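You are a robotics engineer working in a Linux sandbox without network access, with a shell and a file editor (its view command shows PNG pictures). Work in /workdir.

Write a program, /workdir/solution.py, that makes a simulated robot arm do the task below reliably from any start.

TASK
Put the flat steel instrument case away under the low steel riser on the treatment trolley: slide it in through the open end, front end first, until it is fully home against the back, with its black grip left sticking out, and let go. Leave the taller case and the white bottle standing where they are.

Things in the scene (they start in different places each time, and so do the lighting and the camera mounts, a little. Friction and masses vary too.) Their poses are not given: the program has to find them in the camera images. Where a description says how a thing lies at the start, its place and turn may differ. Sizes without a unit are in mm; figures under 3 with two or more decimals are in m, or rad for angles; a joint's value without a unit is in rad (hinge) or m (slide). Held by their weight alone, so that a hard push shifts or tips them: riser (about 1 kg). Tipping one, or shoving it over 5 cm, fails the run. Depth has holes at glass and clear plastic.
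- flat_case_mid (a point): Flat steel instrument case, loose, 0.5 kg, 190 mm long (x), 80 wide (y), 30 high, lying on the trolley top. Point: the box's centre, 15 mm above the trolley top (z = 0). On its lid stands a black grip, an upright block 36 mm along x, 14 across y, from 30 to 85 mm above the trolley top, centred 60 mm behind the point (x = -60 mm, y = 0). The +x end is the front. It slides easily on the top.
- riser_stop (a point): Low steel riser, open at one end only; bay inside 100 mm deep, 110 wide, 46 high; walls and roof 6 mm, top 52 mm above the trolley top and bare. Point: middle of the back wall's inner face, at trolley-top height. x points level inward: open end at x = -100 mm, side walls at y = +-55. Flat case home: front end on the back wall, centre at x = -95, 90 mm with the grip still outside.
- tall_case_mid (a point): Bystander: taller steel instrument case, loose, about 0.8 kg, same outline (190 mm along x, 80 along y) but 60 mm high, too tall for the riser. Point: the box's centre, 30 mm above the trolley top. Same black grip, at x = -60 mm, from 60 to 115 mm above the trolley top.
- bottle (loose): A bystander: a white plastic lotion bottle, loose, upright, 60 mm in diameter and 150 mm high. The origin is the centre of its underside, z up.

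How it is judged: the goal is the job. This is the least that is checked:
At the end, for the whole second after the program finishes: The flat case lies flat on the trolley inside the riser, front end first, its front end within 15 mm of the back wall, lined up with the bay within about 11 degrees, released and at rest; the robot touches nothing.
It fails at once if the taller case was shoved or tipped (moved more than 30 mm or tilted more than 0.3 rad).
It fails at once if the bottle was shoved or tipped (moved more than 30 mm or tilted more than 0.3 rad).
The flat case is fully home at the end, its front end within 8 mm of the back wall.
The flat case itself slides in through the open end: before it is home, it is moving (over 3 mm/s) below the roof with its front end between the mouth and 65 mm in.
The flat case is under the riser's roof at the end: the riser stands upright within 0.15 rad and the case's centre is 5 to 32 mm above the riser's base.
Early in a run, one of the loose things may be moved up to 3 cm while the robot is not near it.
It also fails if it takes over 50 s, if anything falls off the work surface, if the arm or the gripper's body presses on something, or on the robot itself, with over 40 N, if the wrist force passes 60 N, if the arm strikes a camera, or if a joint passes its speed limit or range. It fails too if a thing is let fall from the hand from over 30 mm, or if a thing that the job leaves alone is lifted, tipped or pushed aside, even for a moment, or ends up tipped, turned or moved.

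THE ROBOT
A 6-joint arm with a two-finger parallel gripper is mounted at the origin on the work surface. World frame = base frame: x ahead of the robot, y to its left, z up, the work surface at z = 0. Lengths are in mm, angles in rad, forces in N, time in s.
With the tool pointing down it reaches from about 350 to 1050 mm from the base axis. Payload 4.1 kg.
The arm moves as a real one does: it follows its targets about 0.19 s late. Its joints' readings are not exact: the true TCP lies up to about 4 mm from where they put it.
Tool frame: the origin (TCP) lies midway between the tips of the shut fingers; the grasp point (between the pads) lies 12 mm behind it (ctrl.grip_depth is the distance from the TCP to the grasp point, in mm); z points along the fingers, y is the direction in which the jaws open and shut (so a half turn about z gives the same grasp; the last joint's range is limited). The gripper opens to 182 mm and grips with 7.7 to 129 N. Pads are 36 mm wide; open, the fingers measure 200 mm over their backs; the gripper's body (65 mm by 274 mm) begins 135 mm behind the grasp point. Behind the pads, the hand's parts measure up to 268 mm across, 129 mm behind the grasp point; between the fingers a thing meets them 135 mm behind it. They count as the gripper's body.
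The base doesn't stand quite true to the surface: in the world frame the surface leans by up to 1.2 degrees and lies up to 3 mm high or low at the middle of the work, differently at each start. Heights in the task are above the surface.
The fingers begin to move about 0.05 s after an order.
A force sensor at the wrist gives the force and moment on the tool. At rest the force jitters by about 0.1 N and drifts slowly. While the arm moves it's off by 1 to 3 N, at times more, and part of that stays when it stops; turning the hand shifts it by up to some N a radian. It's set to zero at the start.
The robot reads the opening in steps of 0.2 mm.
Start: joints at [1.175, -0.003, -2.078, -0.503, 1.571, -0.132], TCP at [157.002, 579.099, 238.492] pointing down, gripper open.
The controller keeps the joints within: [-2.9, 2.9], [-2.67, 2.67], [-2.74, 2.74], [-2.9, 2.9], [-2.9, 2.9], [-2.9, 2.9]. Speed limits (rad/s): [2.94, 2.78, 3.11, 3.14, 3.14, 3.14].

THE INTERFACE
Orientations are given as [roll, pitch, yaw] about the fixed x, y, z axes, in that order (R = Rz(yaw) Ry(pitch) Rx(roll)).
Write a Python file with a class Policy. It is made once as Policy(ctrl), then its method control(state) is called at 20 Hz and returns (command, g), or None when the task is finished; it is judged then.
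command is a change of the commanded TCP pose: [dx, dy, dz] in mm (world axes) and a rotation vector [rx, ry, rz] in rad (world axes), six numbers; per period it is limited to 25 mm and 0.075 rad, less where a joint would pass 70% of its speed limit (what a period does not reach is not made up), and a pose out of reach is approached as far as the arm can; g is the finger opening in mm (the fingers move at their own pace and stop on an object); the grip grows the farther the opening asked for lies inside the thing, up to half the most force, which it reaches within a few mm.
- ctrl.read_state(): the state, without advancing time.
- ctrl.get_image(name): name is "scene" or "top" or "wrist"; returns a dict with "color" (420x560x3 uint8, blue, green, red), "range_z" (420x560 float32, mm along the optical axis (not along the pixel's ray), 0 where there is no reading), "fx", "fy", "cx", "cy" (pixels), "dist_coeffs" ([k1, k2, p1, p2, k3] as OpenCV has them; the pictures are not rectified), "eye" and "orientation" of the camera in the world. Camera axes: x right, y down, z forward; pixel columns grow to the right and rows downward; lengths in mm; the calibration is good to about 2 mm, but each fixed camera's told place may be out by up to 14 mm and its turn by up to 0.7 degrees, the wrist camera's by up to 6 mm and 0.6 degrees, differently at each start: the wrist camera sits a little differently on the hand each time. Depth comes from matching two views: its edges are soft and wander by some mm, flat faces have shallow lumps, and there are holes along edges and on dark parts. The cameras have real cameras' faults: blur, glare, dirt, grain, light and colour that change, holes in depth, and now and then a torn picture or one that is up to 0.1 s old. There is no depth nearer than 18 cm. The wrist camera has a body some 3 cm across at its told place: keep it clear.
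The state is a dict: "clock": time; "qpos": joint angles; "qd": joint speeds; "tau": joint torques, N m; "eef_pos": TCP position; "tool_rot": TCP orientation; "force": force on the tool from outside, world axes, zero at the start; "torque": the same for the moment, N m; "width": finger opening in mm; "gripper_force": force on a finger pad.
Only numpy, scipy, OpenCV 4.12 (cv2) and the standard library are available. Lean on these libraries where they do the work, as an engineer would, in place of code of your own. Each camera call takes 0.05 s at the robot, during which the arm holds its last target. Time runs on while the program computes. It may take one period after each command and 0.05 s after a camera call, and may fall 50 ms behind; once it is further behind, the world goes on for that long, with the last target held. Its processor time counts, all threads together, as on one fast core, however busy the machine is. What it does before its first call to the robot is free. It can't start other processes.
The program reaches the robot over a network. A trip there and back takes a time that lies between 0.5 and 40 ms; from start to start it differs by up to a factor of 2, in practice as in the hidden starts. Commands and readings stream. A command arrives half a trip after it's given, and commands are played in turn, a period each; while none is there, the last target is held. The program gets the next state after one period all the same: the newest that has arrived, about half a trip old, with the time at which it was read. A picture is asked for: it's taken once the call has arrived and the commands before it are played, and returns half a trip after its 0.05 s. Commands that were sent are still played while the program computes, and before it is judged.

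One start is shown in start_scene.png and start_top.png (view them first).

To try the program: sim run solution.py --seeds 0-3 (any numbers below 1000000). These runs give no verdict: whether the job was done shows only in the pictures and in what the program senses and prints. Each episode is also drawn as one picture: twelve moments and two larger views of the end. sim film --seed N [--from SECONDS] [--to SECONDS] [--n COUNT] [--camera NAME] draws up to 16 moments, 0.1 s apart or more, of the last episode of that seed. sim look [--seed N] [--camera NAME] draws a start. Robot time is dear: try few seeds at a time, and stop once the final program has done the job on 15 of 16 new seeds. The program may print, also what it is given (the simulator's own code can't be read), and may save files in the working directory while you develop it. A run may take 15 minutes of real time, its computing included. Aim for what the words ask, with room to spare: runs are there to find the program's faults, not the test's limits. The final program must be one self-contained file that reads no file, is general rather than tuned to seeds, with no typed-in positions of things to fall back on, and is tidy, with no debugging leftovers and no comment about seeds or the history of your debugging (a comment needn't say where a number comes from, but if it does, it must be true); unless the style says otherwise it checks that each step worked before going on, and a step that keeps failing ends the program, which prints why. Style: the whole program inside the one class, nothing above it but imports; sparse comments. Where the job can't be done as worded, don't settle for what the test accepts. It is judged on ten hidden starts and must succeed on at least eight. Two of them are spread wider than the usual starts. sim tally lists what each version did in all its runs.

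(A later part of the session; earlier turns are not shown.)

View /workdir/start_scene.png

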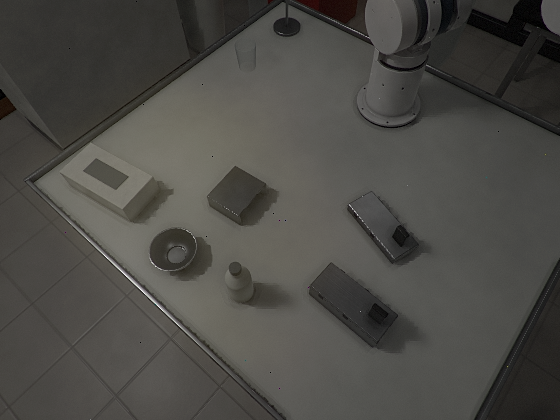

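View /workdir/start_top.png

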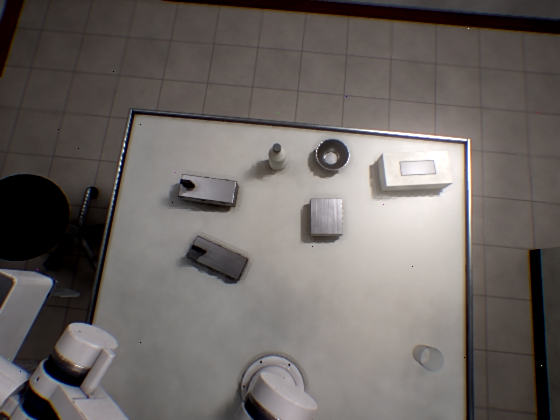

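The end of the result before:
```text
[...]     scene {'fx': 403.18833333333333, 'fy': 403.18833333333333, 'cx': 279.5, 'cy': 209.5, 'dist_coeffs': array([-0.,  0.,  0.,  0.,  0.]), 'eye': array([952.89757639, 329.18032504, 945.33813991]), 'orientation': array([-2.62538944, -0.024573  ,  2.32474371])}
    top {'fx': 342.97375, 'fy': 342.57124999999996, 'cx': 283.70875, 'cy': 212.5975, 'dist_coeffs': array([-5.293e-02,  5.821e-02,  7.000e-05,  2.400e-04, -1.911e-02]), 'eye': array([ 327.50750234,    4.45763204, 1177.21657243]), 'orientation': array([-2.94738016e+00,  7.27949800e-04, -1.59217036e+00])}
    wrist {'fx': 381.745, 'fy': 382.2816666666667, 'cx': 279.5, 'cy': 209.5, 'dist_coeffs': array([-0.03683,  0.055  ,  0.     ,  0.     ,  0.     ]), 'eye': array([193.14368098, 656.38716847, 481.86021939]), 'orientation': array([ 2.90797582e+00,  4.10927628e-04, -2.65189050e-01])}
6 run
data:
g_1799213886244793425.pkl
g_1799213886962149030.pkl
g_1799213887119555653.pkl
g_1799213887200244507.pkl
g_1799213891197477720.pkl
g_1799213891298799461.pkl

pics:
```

```bash
cd /workdir; cat > viz.py <<'E'
import numpy as np,cv2,pickle,glob
from scipy.spatial.transform import Rotation as R
def cloud(im):
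    K=np.array([[im['fx'],0,im['cx']],[0,im['fy'],im['cy']],[0,0,1]])
    u,v=np.meshgrid(np.arange(560.),np.arange(420.))
    n=cv2.undistortPoints(np.stack([u,v],-1).reshape(-1,1,2),K,im['dist_coeffs']).reshape(420,560,2)
    z=im['range_z']
    P=np.dstack([n*z[...,None],z])@R.from_euler('xyz',im['orientation']).as_matrix().T+im['eye']
    return P,z>0
def hv(im,lo=-20,hi=130):
    P,ok=cloud(im)
    h=cv2.applyColorMap(np.clip((P[...,2]-lo)/(hi-lo)*255,0,255).astype('u1'),cv2.COLORMAP_TURBO);h[~ok]=0
    return h
if __name__=='__main__':
  fs=sorted(glob.glob('data/g_*'))
  for j in range(2):
    rows=[]
    for f in fs[3*j:3*j+3]:
        d=pickle.load(open(f,'rb'))
        rows.append(np.hstack([d['top'][0]['color'],hv(d['top'][0]),d['scene'][0]['color'],hv(d['scene'][0])]))
    cv2.imwrite(f'pics/a{j}.png',np.vstack(rows))
  cv2.imwrite('pics/w.png',np.hstack([d['wrist'][0]['color'],hv(d['wrist'][0])]))
E
python3 viz.py
```

View /workdir/pics/a0.png

View /workdir/pics/a1.png

View /workdir/pics/w.png

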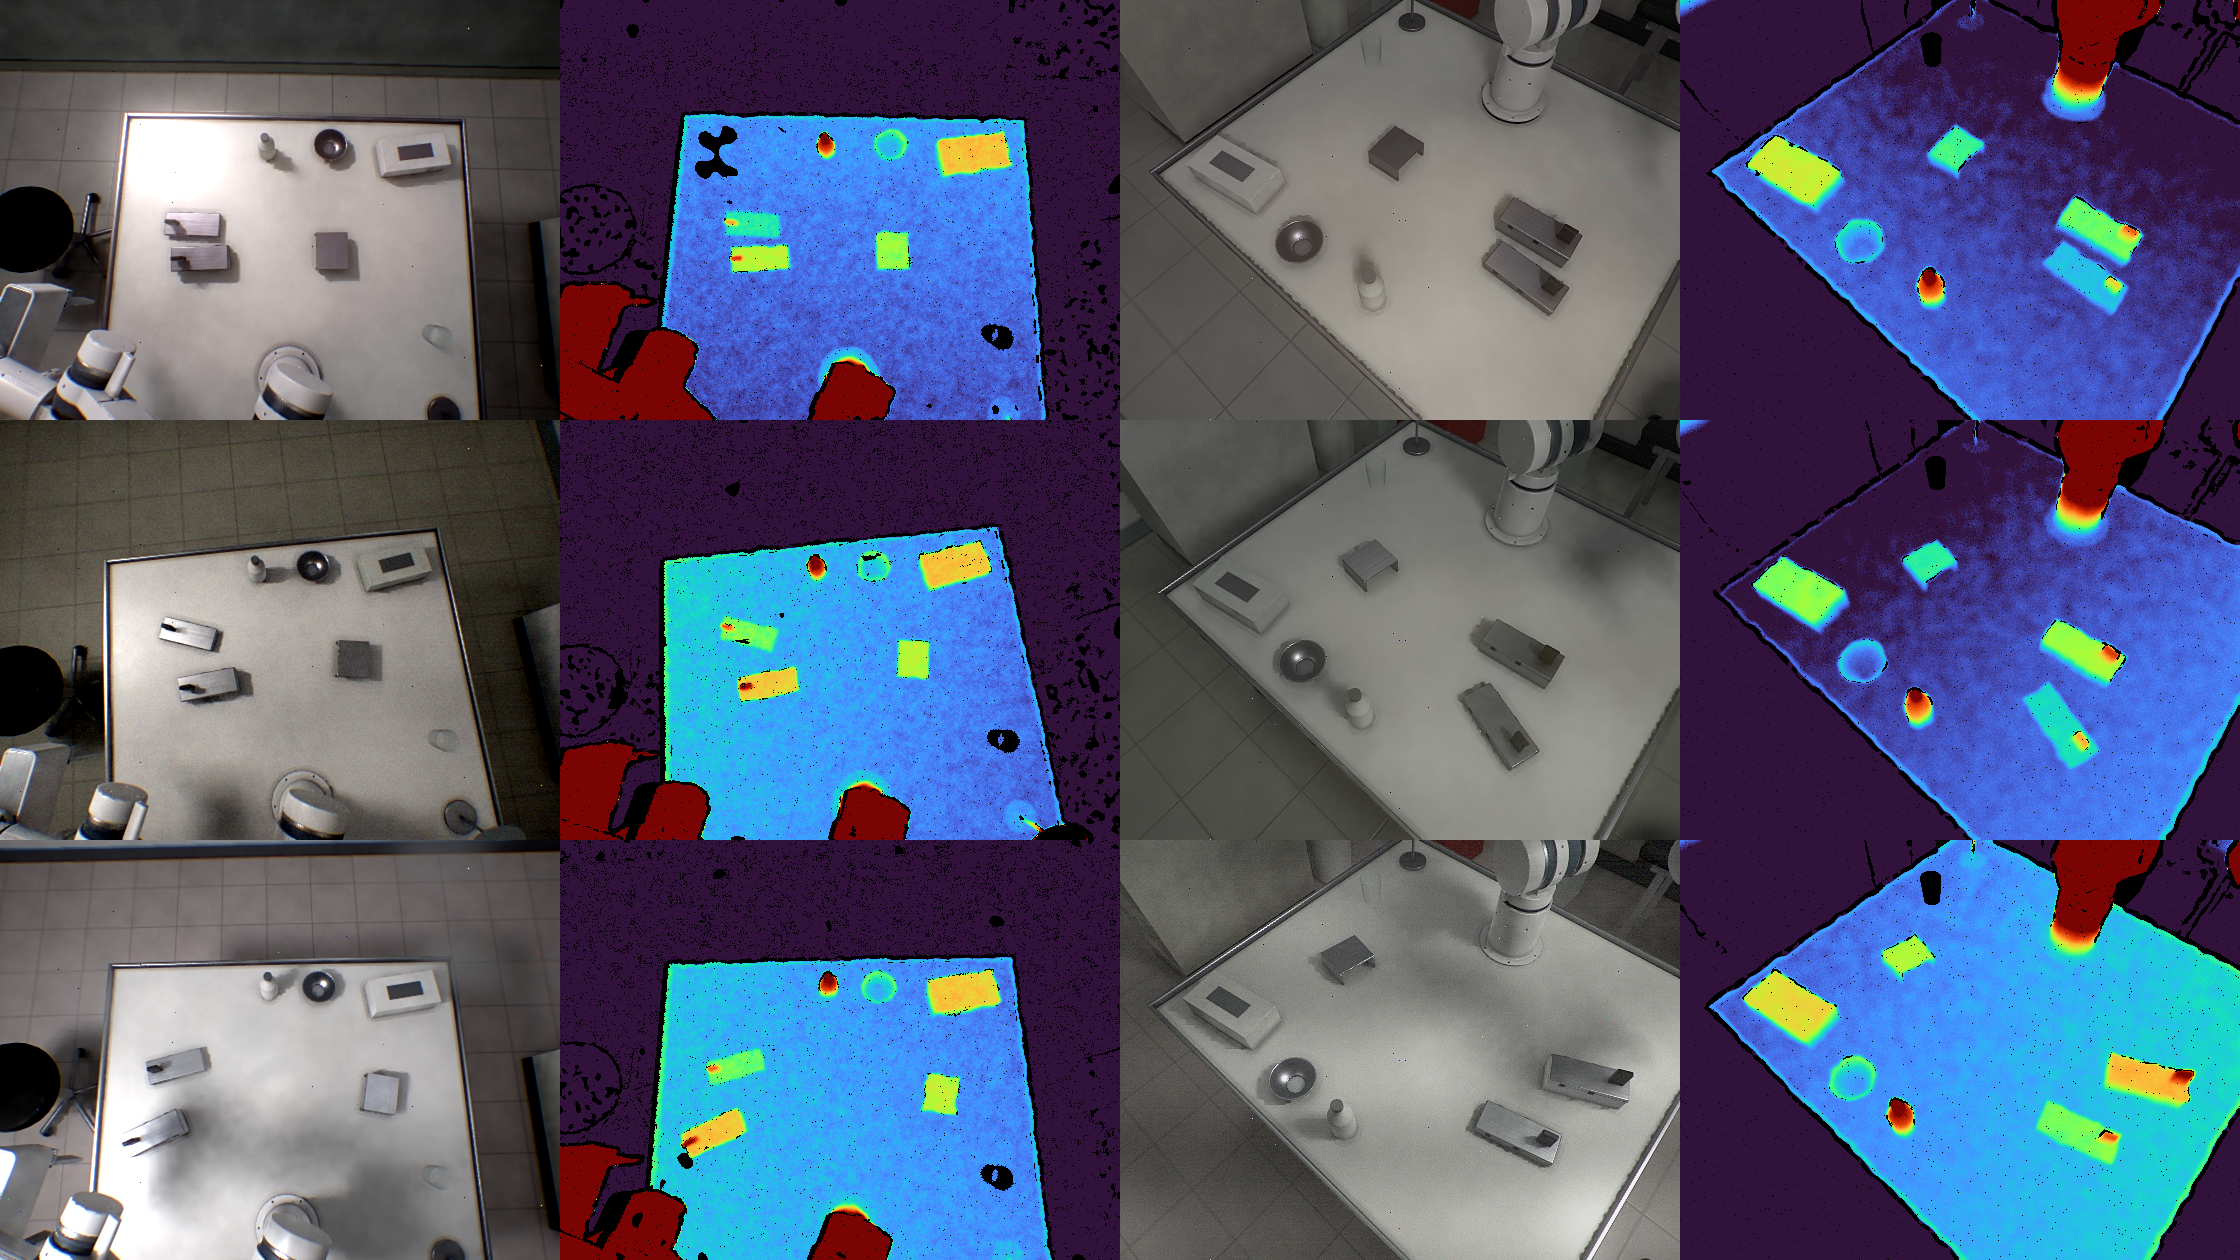

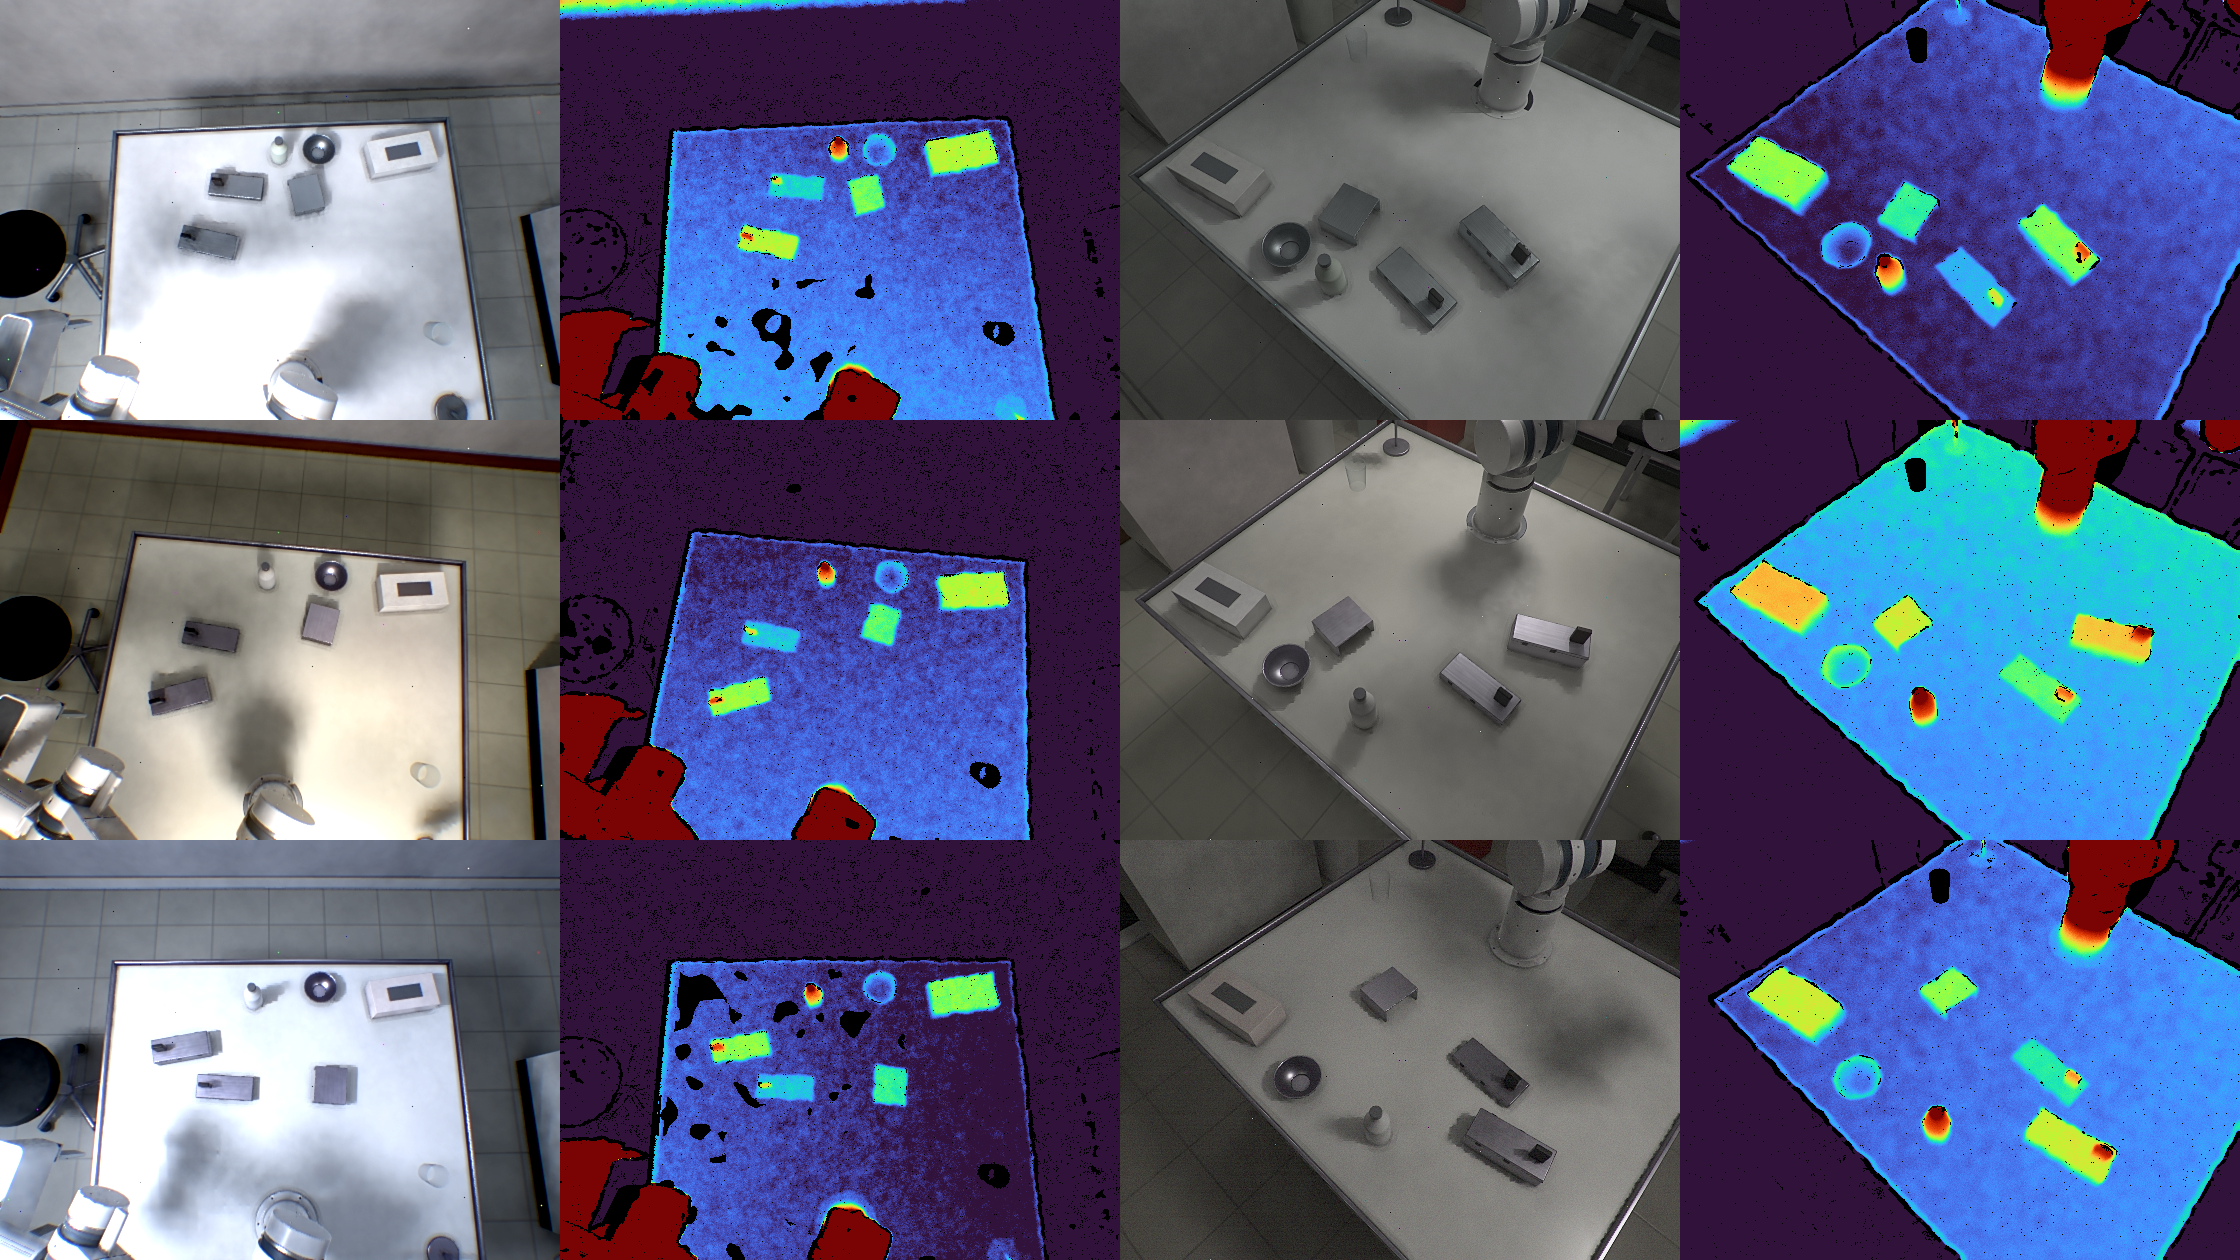

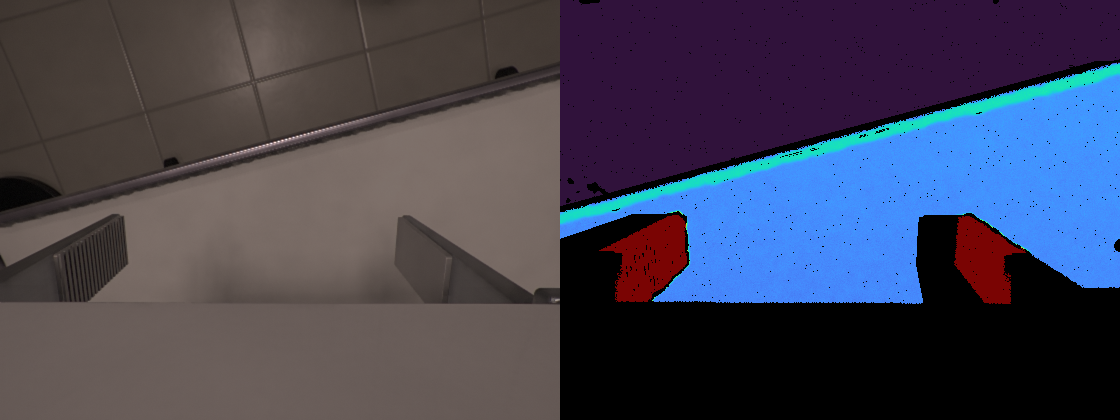

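```bash
cd /workdir; cat > p1.py <<'E'
from viz import *
def level(P,ok):
    Q=P[ok&(abs(P[...,2])<45)&(np.hypot(P[...,0],P[...,1])<1100)&(P[...,0]>150)][::7]
    A=np.c_[Q[:,:2],np.ones(len(Q))]; c=np.array([0,0,np.median(Q[:,2])])
    for t in (30,15,8,5,5):
        k=abs(A@c-Q[:,2])<t; c=np.linalg.lstsq(A[k],Q[k,2],rcond=None)[0]
    return c,k.mean(),np.std((A@c-Q[:,2])[k])
rows=[]
for f in sorted(glob.glob('data/g_*')):
    d=pickle.load(open(f,'rb'));row=[]
    for n in('top','scene'):
        P,ok=cloud(d[n][0]);c,fr,sd=level(P,ok)
        h=P[...,2]-P[...,:2]@c[:2]-c[2]
        print(n,c.round(3),round(fr,2),round(sd,2))
        for H in (30,52,60):
            m=(ok&(abs(h-H)<9)).astype('u1')
            m=cv2.morphologyEx(m,cv2.MORPH_CLOSE,np.ones((2,2)))
            m=cv2.morphologyEx(m,cv2.MORPH_OPEN,np.ones((5,5)))
            N,L=cv2.connectedComponents(m)
            for i in range(1,N):
                k=(L==i)&ok&(abs(h-H)<9)
                if k.sum()<200: continue
                r=cv2.minAreaRect(P[k][:,:2].astype('f4'))
                print('   ',H,k.sum(),np.round(r[0]),np.round(r[1]),round(r[2]),np.median(h[k]).round(1))
                if H==52 and max(r[1])<150 and min(r[1])>80:
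                    v,u=np.argwhere(k).mean(0).astype(int)
                    hh=cv2.applyColorMap(np.clip((h+10)/80*255,0,255).astype('u1'),cv2.COLORMAP_TURBO);hh[~ok]=0
                    for I in (d[n][0]['color'],hh): row.append(cv2.resize(I[v-45:v+45,u-45:u+45],None,fx=3.5,fy=3.5,interpolation=0))
    rows.append(np.vstack(row[:4]))
cv2.imwrite('pics/r.png',np.hstack(rows))
E
python3 p1.py
```

View /workdir/pics/r.png

```text
top [ 1.800e-02 -2.000e-03 -5.589e+00] 0.79 2.47
    30 1002 [496. 330.] [182.  77.] 88 30.5
    52 988 [ 414. -148.] [113. 100.] 1 50.8
    52 463 [383. 278.] [160.  67.] 87 58.2
    60 267 [ 741. -369.] [127.  55.] 25 66.8
    60 276 [ 766. -480.] [ 80. 136.] 31 66.5
    60 1053 [377. 292.] [ 73. 180.] 5 59.5
scene [ 2.3000e-02  2.0000e-03 -2.2727e+01] 0.85 2.12
    30 489 [42. 25.] [ 94. 178.] 28 24.9
    30 432 [ 773. -151.] [ 67. 112.] 45 29.7
    30 2092 [494. 347.] [ 91. 186.] 1 29.6
    52 1080 [ 417. -134.] [124.  96.] 2 51.9
    52 1506 [377. 307.] [ 91. 184.] 4 58.1
    60 633 [ 419. -133.] [109.  88.] 1 52.9
    60 311 [ 730. -447.] [ 46. 117.] 12 66.8
    60 1809 [381. 307.] [ 82. 182.] 4 59.0
top [0.008 0.016 7.664] 0.81 2.48
    30 926 [604. 331.] [189.  77.] 71 29.6
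    52 931 [ 452. -222.] [ 95. 119.] 79 51.7
    52 514 [419. 268.] [ 74. 184.] 1 57.8
    60 422 [ 451. -225.] [ 82. 106.] 80 53.6
    60 1050 [421. 267.] [ 74. 187.] 7 60.1
scene [ 4.0000e-03  2.5000e-02 -1.2838e+01] 0.85 2.09
    30 532 [ 779. -135.] [ 91. 119.] 77 30.7
    30 2264 [592. 346.] [187.  83.] 70 29.6
    52 1038 [ 438. -208.] [ 99. 121.] 79 51.4
    52 1491 [406. 280.] [ 89. 187.] 5 58.2
    60 222 [ 415. -200.] [83. 54.] 72 52.7
    60 235 [ 466. -211.] [94. 58.] 78 52.6
    60 1777 [408. 283.] [ 85. 186.] 6 59.2
top [-3.000e-03  1.300e-02  1.372e+01] 0.82 2.45
    30 1000 [532. 363.] [ 74. 188.] 16 28.7
    52 997 [ 415. -315.] [102. 116.] 80 52.4
    52 770 [320. 407.] [ 78. 163.] 22 57.9
    60 519 [ 417. -317.] [ 94. 101.] 88 54.4
    60 1179 [316. 418.] [ 77. 186.] 22 59.2
scene [-9.0000e-03  2.0000e-02  1.5318e+01] 0.89 2.11
    30 462 [ 775. -144.] [ 80. 118.] 66 30.9
    30 2203 [517. 371.] [ 83. 187.] 13 29.5
    52 923 [ 402. -312.] [ 94. 128.] 76 52.2
    52 1052 [304. 404.] [ 87. 152.] 25 58.0
    52 214 [287. 501.] [36. 51.] 38 56.3
    60 541 [ 407. -310.] [ 87. 115.] 76 53.2
    60 367 [ 769. -333.] [63. 68.] 1 65.9
    60 1864 [300. 424.] [ 76. 191.] 23 59.5
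top [-0.02   0.009  7.176] 0.79 2.47
    30 224 [1427. -112.] [285.  20.] 88 27.0
    30 213 [ 809. -135.] [110.  48.] 54 29.9
    30 910 [657. 184.] [180.  77.] 83 29.4
    52 874 [614. -61.] [115.  99.] 11 51.9
    52 778 [460. 277.] [183.  78.] 76 57.5
    60 212 [1428.  505.] [299.  19.] 88 57.3
    60 381 [611. -52.] [ 80. 114.] 87 53.9
    60 993 [458. 275.] [180.  74.] 76 58.6
scene [-1.4e-02  5.0e-03 -5.6e+00] 0.86 2.07
    30 598 [ 793. -143.] [ 87. 121.] 75 29.9
    30 2237 [677. 174.] [185.  84.] 81 29.8
    52 1570 [634. -75.] [125.  96.] 9 51.1
    52 1311 [474. 265.] [187.  91.] 78 58.8
    60 336 [ 749. -331.] [93. 60.] 16 66.6
    60 425 [636. -87.] [115.  61.] 10 52.9
    60 1976 [477. 267.] [184.  86.] 75 60.0
top [-0.016 -0.003 -0.594] 0.78 2.49
    30 240 [ 805. -142.] [117.  75.] 80 30.3
    30 972 [525. 271.] [189.  78.] 84 29.6
    52 928 [ 600. -108.] [102. 123.] 78 51.9
    52 367 [332. 288.] [75. 71.] 19 57.4
    52 206 [322. 376.] [41. 97.] 16 58.6
    60 412 [ 601. -100.] [ 75. 115.] 74 54.3
    60 1104 [312. 344.] [ 75. 187.] 20 59.5
scene [-1.8000e-02 -3.0000e-03  2.3386e+01] 0.88 2.1
    30 502 [ 779. -146.] [ 75. 121.] 75 31.2
    30 1901 [527. 276.] [188.  83.] 87 29.6
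    52 1408 [ 608. -101.] [101. 121.] 81 51.8
    52 1298 [310. 347.] [ 85. 187.] 22 58.4
    60 201 [ 725. -429.] [51. 99.] 13 67.6
    60 281 [ 806. -472.] [40. 98.] 11 66.9
    60 413 [ 742. -322.] [121.  47.] 8 65.1
    60 708 [ 611. -101.] [ 97. 110.] 78 53.4
    60 1646 [312. 348.] [ 80. 184.] 22 59.8
top [-1.0000e-03  1.8000e-02 -1.3327e+01] 0.77 2.48
    30 1082 [441. 201.] [187.  80.] 86 30.5
    52 661 [576. 349.] [ 76. 186.] 9 57.5
    52 985 [ 437. -152.] [100. 116.] 84 52.3
    60 924 [574. 347.] [ 74. 180.] 10 59.2
    60 514 [ 436. -150.] [ 88. 106.] 82 53.9
scene [-0.005  0.012  3.328] 0.88 2.08
    30 1729 [441. 197.] [185.  85.] 86 29.7
    30 553 [ 790. -147.] [ 97. 119.] 82 30.0
    52 1178 [ 445. -157.] [ 98. 127.] 85 51.5
    52 1817 [574. 347.] [ 85. 190.] 9 58.6
    60 508 [ 452. -156.] [ 87. 112.] 81 53.1
    60 296 [ 781. -404.] [ 62. 126.] 1 67.5
    60 363 [ 737. -333.] [51. 91.] 83 66.2
    60 2396 [576. 347.] [ 79. 186.] 9 59.6
```

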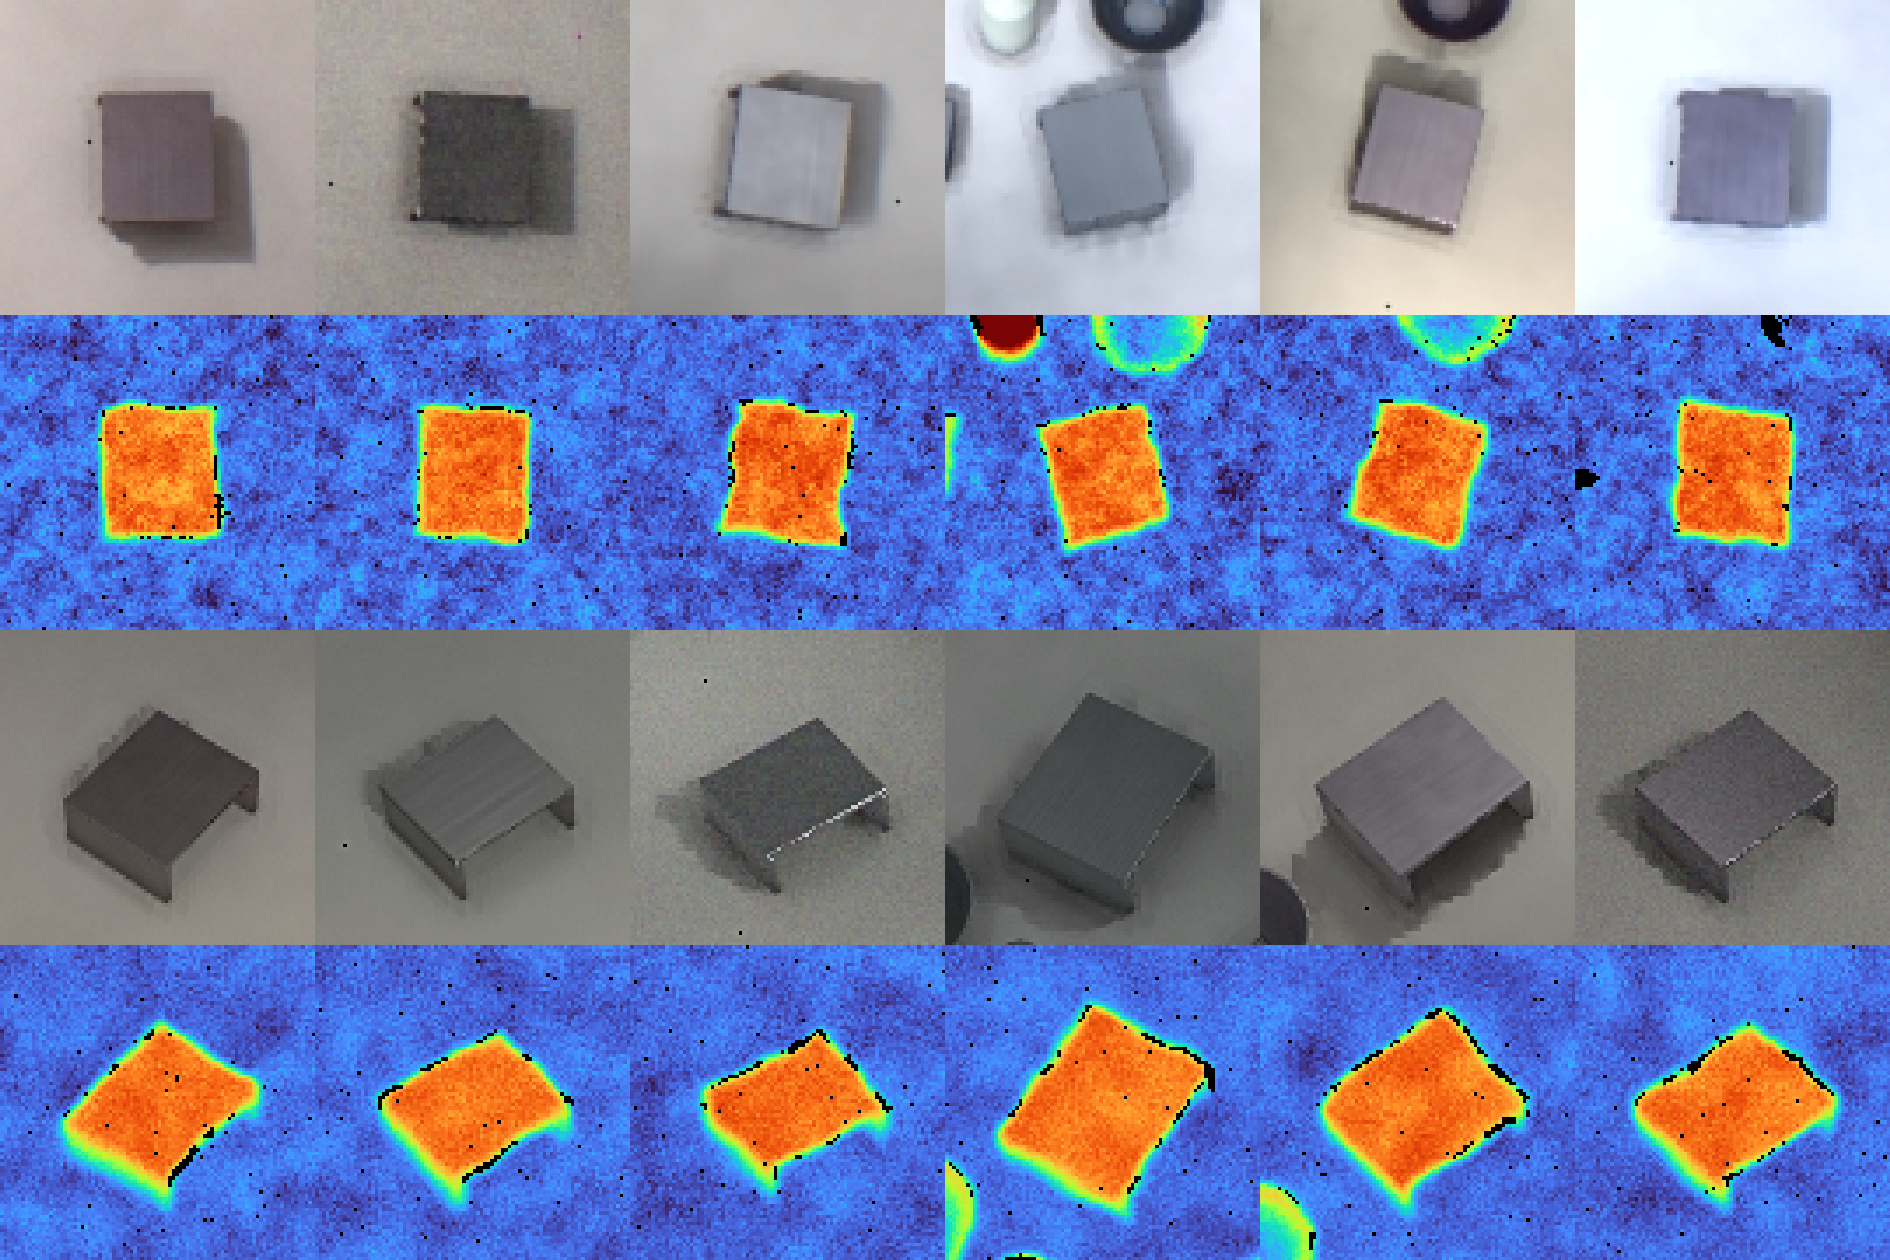

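```bash
cd /workdir; cat > core.py <<'E'
from types import SimpleNamespace

import cv2
import numpy as np
from scipy.optimize import least_squares
from scipy.spatial.transform import Rotation


class Policy:
    """Poses on the trolley are (x, y, heading) of an outline's centre; lengths in mm."""

    CASE = (190.0, 80.0, 30.0)
    RISER = (106.0, 122.0, 52.0)
    GRIP_X = -60.0
    DT = 0.05

    def __init__(self, ctrl):
        cv2.setNumThreads(1)
        self.ctrl = ctrl
        self.rays = {}
        self.state = None
        self.opening = 182.0
        self.steps = self.run()

    def control(self, state):
        if self.state is None:
            self.pos = np.array(state["eef_pos"], float)
            self.rot = Rotation.from_euler("xyz", state["tool_rot"])
        self.state = state
        try:
            return next(self.steps), self.opening
        except StopIteration:
            return None

    @staticmethod
    def wrap(angle):
        return (angle + np.pi) % (2 * np.pi) - np.pi

    @staticmethod
    def axes(heading):
        c, s = np.cos(heading), np.sin(heading)
        return np.array([[c, -s], [s, c]])

    def to_world(self, pose, local):
        return np.asarray(local, float) @ self.axes(pose[2]).T + pose[:2]

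    def to_local(self, pose, xy):
        return (np.asarray(xy, float) - pose[:2]) @ self.axes(pose[2])

    def view(self, name, frames=3):
        shots = [self.ctrl.get_image(name) for _ in range(frames)]
        shot = shots[-1]
        K = np.array([[shot["fx"], 0, shot["cx"]], [0, shot["fy"], shot["cy"]], [0, 0, 1]])
        dist = np.asarray(shot["dist_coeffs"], float)
        rows, cols = shot["range_z"].shape
        if name not in self.rays:
            pixels = np.dstack(np.meshgrid(np.arange(cols), np.arange(rows))).astype(np.float32)
            flat = cv2.undistortPoints(pixels.reshape(-1, 1, 2), K, dist).reshape(rows, cols, 2)
            self.rays[name] = np.dstack([flat, np.ones((rows, cols), np.float32)])
        depth = np.median([s["range_z"] for s in shots], axis=0)
        color = np.median([s["color"] for s in shots], axis=0).astype(np.float32)
        R = Rotation.from_euler("xyz", shot["orientation"]).as_matrix()
        eye = np.asarray(shot["eye"], float)
        seen = depth > 0
        points = (self.rays[name][seen] * depth[seen, None]) @ R.T + eye
        plane = self.fit_plane(points)
        height = points[:, 2] - points[:, :2] @ plane[:2] - plane[2]
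        return SimpleNamespace(xy=points[:, :2], height=height, plane=plane, color=color,
                               depth=depth, eye=eye, R=R, K=K, dist=dist)

    @staticmethod
    def fit_plane(points):
        near = points[::11]
        near = near[(np.abs(near[:, 2]) < 45) & (np.hypot(near[:, 0], near[:, 1]) < 1100)]
        if len(near) < 200:
            raise RuntimeError("the trolley top is not in view")
        A = np.c_[near[:, :2], np.ones(len(near))]
        plane = np.array([0, 0, np.percentile(near[:, 2], 35)])
        for band in (20, 14, 8, 5, 4, 4):
            on = np.abs(A @ plane - near[:, 2]) < band
            plane = np.linalg.lstsq(A[on], near[on, 2], rcond=None)[0]
        return plane

    def match(self, view, size, centre, reach, cell, headings):
        n = int(2 * reach / cell) + 1
        origin = np.asarray(centre, float) - cell * (n - 1) / 2
        ij = np.rint((view.xy - origin) / cell).astype(int)
        keep = ((ij >= 0) & (ij < n)).all(axis=1) & (view.height > -15) & (view.height < 130)
        index, rise = ij[keep, 1] * n + ij[keep, 0], view.height[keep] - size[2]
        count = np.maximum(np.bincount(index, minlength=n * n), 1)

        def share(which):
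            return (np.bincount(index, which, n * n) / count).reshape(n, n).astype(np.float32)

        top, low, high = share(np.abs(rise) < 8), share(rise < -15), share(rise > 8)
        inner, outer = top - low - high, -top - high
        half = int((np.hypot(*size[:2]) / 2 + 25) / cell)
        grid = np.dstack(np.meshgrid(*[np.arange(-half, half + 1) * cell] * 2))
        best = (-np.inf, None)
        for heading in headings:
            out = (np.abs(grid @ self.axes(heading)) - np.array(size[:2]) / 2).max(axis=2)
            body = np.clip(0.5 - out / cell, 0, 1).astype(np.float32)
            ring = np.clip(0.5 - (out - 16) / cell, 0, 1).astype(np.float32) - body
            score = (cv2.filter2D(inner, -1, body, borderType=cv2.BORDER_CONSTANT)
                     + cv2.filter2D(outer, -1, ring, borderType=cv2.BORDER_CONSTANT))
            _, peak, _, at = cv2.minMaxLoc(score / body.sum())
            if peak > best[0]:
                best = (peak, np.r_[origin + cell * np.array(at), heading])
        return best

    def step(self, pos, rot):
        command = np.r_[pos - self.pos, (rot * self.rot.inv()).as_rotvec()]
        self.pos, self.rot = np.array(pos, float), rot
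        return command

    def hold(self, seconds):
        for _ in range(round(seconds / self.DT)):
            yield np.zeros(6)

    def hand(self, yaw):
        return Rotation.from_euler("xyz", [np.pi, 0, yaw])

    def move(self, pos, rot, speed=300.0):
        start, rot0 = self.pos, self.rot
        turn = (rot * rot0.inv()).as_rotvec()
        n = int(max(np.linalg.norm(pos - start) / speed, np.linalg.norm(turn) / 1.0) / self.DT) + 1
        s = np.cumsum(np.convolve(np.ones(n), np.hanning(10)[1:-1]))
        for f in s / s[-1]:
            yield self.step(start + f * (pos - start), Rotation.from_rotvec(f * turn) * rot0)
E
cat > t1.py <<'E'
from core import *
import pickle,glob,time
class C:
    def __init__(s,d): s.d=d;s.i=0
    def get_image(s,n): s.i+=1; return s.d[n][s.i%2]
for f in sorted(glob.glob('data/g_*')):
    Policy.run=lambda s:None
    p=Policy(C(pickle.load(open(f,'rb'))))
    for n in('top','scene'):
        t=time.time();v=p.view(n);t1=time.time()
        for sz in(p.CASE,p.RISER):
            sc,po=p.match(v,sz,(500,0),700,5,np.arange(0,np.pi,np.pi/30))
            print(n,round(sc,2),po[:2],np.degrees(po[2]).round(),end=' | ')
        print(round(t1-t,2),round(time.time()-t1,2))
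E
python3 t1.py
cp core.py ex.py; cat >> ex.py <<'E'

    def run(s):
        import pickle,time
        D={};L=[]
        v=s.view('top')
        H=np.arange(0,np.pi,np.pi/30)
        case=s.match(v,s.CASE,(500,0),700,5,H)[1]; ris=s.match(v,s.RISER,(500,0),700,5,H)[1]
        case[2]-=np.pi; ris[2]-=np.pi
        print(case,ris,s.state['clock'])
        def snap(k):
            D[k]=[s.ctrl.get_image('wrist') for _ in range(3)]
        def go(xy,z,yaw,sp=300):
            yield from s.move(np.r_[xy,z],s.hand(yaw),sp); yield from s.hold(.5)
            print(s.state['clock'],(s.state['eef_pos']-s.pos).round(2),s.state['force'].round(2),s.state['torque'].round(2),s.state['qpos'].round(2))
        yield from go(s.to_world(ris,(50,0)),200,ris[2]+np.pi); snap('r0')
        yield from go(s.to_world(ris,(50,0)),130,ris[2]+np.pi); snap('r1')
        yield from go(s.to_world(ris,(130,0)),200,ris[2]+np.pi); snap('r2')
        yield from go(s.to_world(case,(50,0)),200,case[2]+np.pi); snap('c0')
        v=s.view('wrist'); sc,case=s.match(v,s.CASE,case[:2],160,2,case[2]+np.radians(np.arange(-10,11,1)));print(sc,case,v.plane)
        s.opening=70
        g=s.to_world(case,(-60,0)); z0=v.plane@np.r_[g,1]
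        yield from go(g,z0+120,case[2]+np.pi); snap('c1')
        yield from go(g,z0+42,case[2]+np.pi,100); snap('c2')
        s.opening=0
        for i in range(30):
            yield np.zeros(6); print(round(s.state['width'],1),round(s.state['gripper_force']),s.state['force'].round(1),end=';')
        snap('c3')
        yield from go(g,z0+100,case[2]+np.pi,80); snap('c4')
        yield from s.hold(1); D['sc']=[s.ctrl.get_image('scene') for _ in range(3)]
        yield from go(g,z0+50,case[2]+np.pi,80)
        for i in range(80):
            yield s.step(s.pos-[0,0,.25],s.rot)
            print(round(s.pos[2]-z0,2),round(s.state['eef_pos'][2]-z0,2),s.state['force'].round(1),s.state['torque'].round(2))
            if s.state['force'][2]>8: break
        s.opening=70
        yield from s.hold(.8)
        yield from go(g,200,case[2]+np.pi)
        D['ris']=ris;D['case']=case
        pickle.dump(D,open('data/e_%d.pkl'%time.time_ns(),'wb'))
E
sim run ex.py --seeds 0; ls pics
```

```text
top 0.71 [500. 340.] 90.0 | top 0.8 [ 415. -145.] 90.0 | 0.11 1.0
scene 0.69 [495. 345.] 90.0 | scene 0.74 [ 415. -140.] 90.0 | 0.09 0.93
top 0.65 [610. 335.] 72.0 | top 0.75 [ 455. -225.] 78.0 | 0.06 0.71
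scene 0.69 [590. 345.] 72.0 | scene 0.7 [ 435. -215.] 78.0 | 0.06 0.7
top 0.7 [535. 365.] 102.0 | top 0.79 [ 420. -315.] 78.0 | 0.05 0.71
scene 0.71 [515. 370.] 102.0 | scene 0.59 [ 395. -320.] 78.0 | 0.06 0.71
top 0.67 [660. 190.] 84.0 | top 0.75 [615. -60.] 102.0 | 0.05 0.71
scene 0.69 [675. 170.] 84.0 | scene 0.79 [630. -80.] 96.0 | 0.06 0.71
top 0.7 [530. 275.] 84.0 | top 0.84 [ 605. -105.] 78.0 | 0.06 0.72
scene 0.62 [525. 275.] 84.0 | scene 0.73 [ 605. -110.] 84.0 | 0.06 0.74
top 0.7 [445. 205.] 84.0 | top 0.85 [ 440. -155.] 84.0 | 0.06 0.83
scene 0.66 [440. 195.] 84.0 | scene 0.71 [ 440. -165.] 84.0 | 0.06 0.72
seed 0: ran (27.92 s, 0.83 s of it while the program computed)
  peaks (forces smoothed over 0.04 s; joint_speed as a share of its limit): {'wrist_N': 11.81, 'joint_speed': 0.34}
  printed:
    [535.         365.          -1.36135682] [ 420.         -315.           -1.78023584] 0.0
    5.1333 [-0.37  1.27  1.16] [-1.    0.01 -0.43] [ 0.01  0.03 -0.  ] [-0.87 -0.07 -2.25 -0.6   1.57 -2.23]
    6.5083 [ 1.17 -0.53  2.57] [-1.05  0.09 -0.05] [0.01 0.04 0.01] [-0.87  0.06 -2.33 -0.82  1.57 -2.23]
    8.0333 [ 0.13  1.33 -0.37] [-0.52  0.15 -0.16] [ 0.01  0.04 -0.  ] [-0.98  0.03 -2.15 -0.61  1.57 -2.34]
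    11.7583 [-0.85 -0.7   0.47] [-3.74 -0.25  0.14] [-0.01  0.13  0.  ] [ 0.4   0.11 -2.06 -0.6   1.57 -1.38]
    0.852321982383728 [535.         373.          -1.32645023] [-8.28499566e-03  5.05267928e-05  1.15661263e+01]
    13.75 [0.57 0.29 1.75] [-4.13 -0.37 -0.15] [-0.02  0.15  0.  ] [ 0.57  0.32 -2.01 -0.76  1.57 -1.24]
    15.675 [0.06 1.3  1.5 ] [-3.98 -0.35 -0.16] [-0.03  0.13  0.01] [ 0.58  0.46 -2.06 -0.95  1.57 -1.24]
    69.9 0 [-4.2  0.1 -0. ];69.7 0 [-4.1  0.1 -0.2];63.0 0 [-3.9  0.2 -0.1];52.6 0 [-4.1  0.1 -0.2];40.8 0 [-4.   0.1 -0.2];28.6 0 [-4.   0.1 -0.2];16.2 3 [-1.1  1.8 -2.8];13.8 64 [-3.8  1.3  4.3];13.8 64 [-4.9 -0.4  5.5];13.8 64 [-3.9  0.4  5.2];13.8 64 [-3.8  0.5  5.1];13.8 64 [-3.9  0.6  5.2];13.8 64 [-3.8  0.4  5.3];13.8 64 [-3.8  0.5  5.2];13.8 64 [-3.8  0.4  5.2];13.8 64 [-3.9  0.6  5.2];13.8 64 [-3.7  0.5  5.3];13.8 64 [-3.8  0.6  5.2];13.8 64 [-3.7  0.5  5.2];13.8 64 [-3.8  0.4  5.2];13.8 64 [-3.8  0.4  5.2];13.8 64 [-3.8  0.4  5.2];13.8 64 [-3.7  0.6  5.2];13.8 64 [-3.9  0.3  5.1];13.8 64 [-3.8  0.4  5.2];13.8 64 [-4.   0.6  5.2];13.8 64 [-3.8  0.4  5.2];13.8 64 [-3.7  0.5  5.1];13.8 64 [-3.9  0.4  5.2];13.8 64 [-3.8  0.5  5.2];19.325 [-0.29  0.49  0.09] [-4.16  0.07 -5.05] [0.27 0.22 0.  ] [ 0.58  0.35 -2.03 -0.81  1.57 -1.24]
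    22.375 [0.78 0.16 1.3 ] [-4.06  0.23 -4.68] [0.26 0.2  0.  ] [ 0.57  0.45 -2.05 -0.93  1.57 -1.24]
    49.75 51.27 [-4.   0.2 -4.6] [ 0.25  0.21 -0.  ]
    49.5 51.25 [-4.   0.1 -4.7] [ 0.24  0.21 -0.  ]
    49.25 51.23 [-4.   0.2 -4.3] [ 0.26  0.2  -0.  ]
    49.0 51.02 [-4.3  0.2 -4.4] [0.25 0.2  0.  ]
    48.75 50.63 [-4.4 -0.3 -4.8] [0.24 0.2  0.01]
    48.5 50.32 [-4.2 -0.4 -4.9] [ 0.24  0.21 -0.  ]
    48.25 50.06 [-4.2 -0.3 -4.9] [0.24 0.2  0.01]
    48.0 49.78 [-4.  -0.2 -5. ] [ 0.25  0.2  -0.01]
    47.75 49.65 [-3.9  0.5 -4.9] [ 0.26  0.19 -0.01]
    47.5 49.45 [-4.   0.5 -4.7] [ 0.25  0.21 -0.  ]
    47.25 49.27 [-4.1  0.3 -4.5] [0.26 0.2  0.02]
    47.0 49.07 [-4.1  0.1 -4.6] [ 0.25  0.19 -0.  ]
    46.75 48.68 [-4.4  0.  -4.6] [0.26 0.2  0.  ]
    46.5 48.15 [-4.4 -0.6 -4.4] [ 0.22  0.22 -0.  ]
    46.25 47.66 [-4.4 -0.3 -4.4] [ 0.22  0.23 -0.01]
    46.0 47.41 [-4.5 -0.1 -5. ] [0.24 0.21 0.01]
    45.75 47.23 [-4.5  0.2 -4.6] [0.25 0.21 0.  ]
    45.5 47.01 [-4.4  0.1 -4.8] [0.25 0.2  0.  ]
    45.25 46.81 [-4.3  0.1 -4.8] [0.24 0.2  0.01]
    45.0 46.62 [-4.2  0.2 -4.7] [ 0.25  0.21 -0.01]
    44.75 46.43 [-4.1  0.1 -4.6] [ 0.24  0.2  -0.  ]
    44.5 46.2 [-4.2 -0.  -4.7] [0.25 0.21 0.  ]
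    44.25 45.99 [-4.2  0.2 -4.7] [ 0.24  0.21 -0.01]
    44.0 45.77 [-3.9 -0.1 -4.6] [ 0.23  0.2  -0.  ]
    43.75 45.57 [-4.  -0.3 -4.8] [ 0.24  0.19 -0.  ]
    43.5 45.33 [-4.7 -0.4 -4.6] [0.23 0.21 0.01]
    43.25 45.15 [-4.4 -0.4 -4.5] [ 0.24  0.21 -0.  ]
    43.0 44.93 [-4.2 -0.1 -4.5] [0.23 0.21 0.01]
    42.75 44.72 [-3.9 -0.2 -4.6] [0.24 0.21 0.  ]
    42.5 44.49 [-4.2 -0.3 -4.4] [0.23 0.2  0.01]
    42.25 44.32 [-4.  -0.3 -4.9] [ 0.23  0.21 -0.  ]
    42.0 44.09 [-4.2 -0.3 -5. ] [ 0.25  0.2  -0.  ]
    41.75 43.85 [-4.2  0.1 -5.1] [0.25 0.19 0.  ]
    41.5 43.64 [-4.   0.1 -5.5] [ 0.23  0.2  -0.01]
    41.25 43.4 [-3.5  0.1 -4.7] [ 0.26  0.15 -0.  ]
    41.0 42.83 [-4.1 -0.2 -3.8] [0.08 0.12 0.02]
    40.75 42.71 [-4.6 -1.   2.5] [-0.22  0.33 -0.07]
    40.5 42.71 [-5.  -1.3  4.2] [-0.33  0.47 -0.07]
    40.25 42.68 [-5.4 -1.6  7.1] [-0.42  0.59 -0.09]
    40.0 42.69 [-5.7 -1.7  9.2] [-0.51  0.68 -0.08]
    26.575 [-1.22  0.47 -1.61] [-4.23 -0.36 -0.07] [-0.01  0.14 -0.  ] [ 0.58  0.21 -1.95 -0.58  1.57 -1.24]
seed 0 drawn, picture: /workdir/pics/film_7_0.png
1 run
a0.png
a1.png
film_7_0.png
r.png
w.png
```

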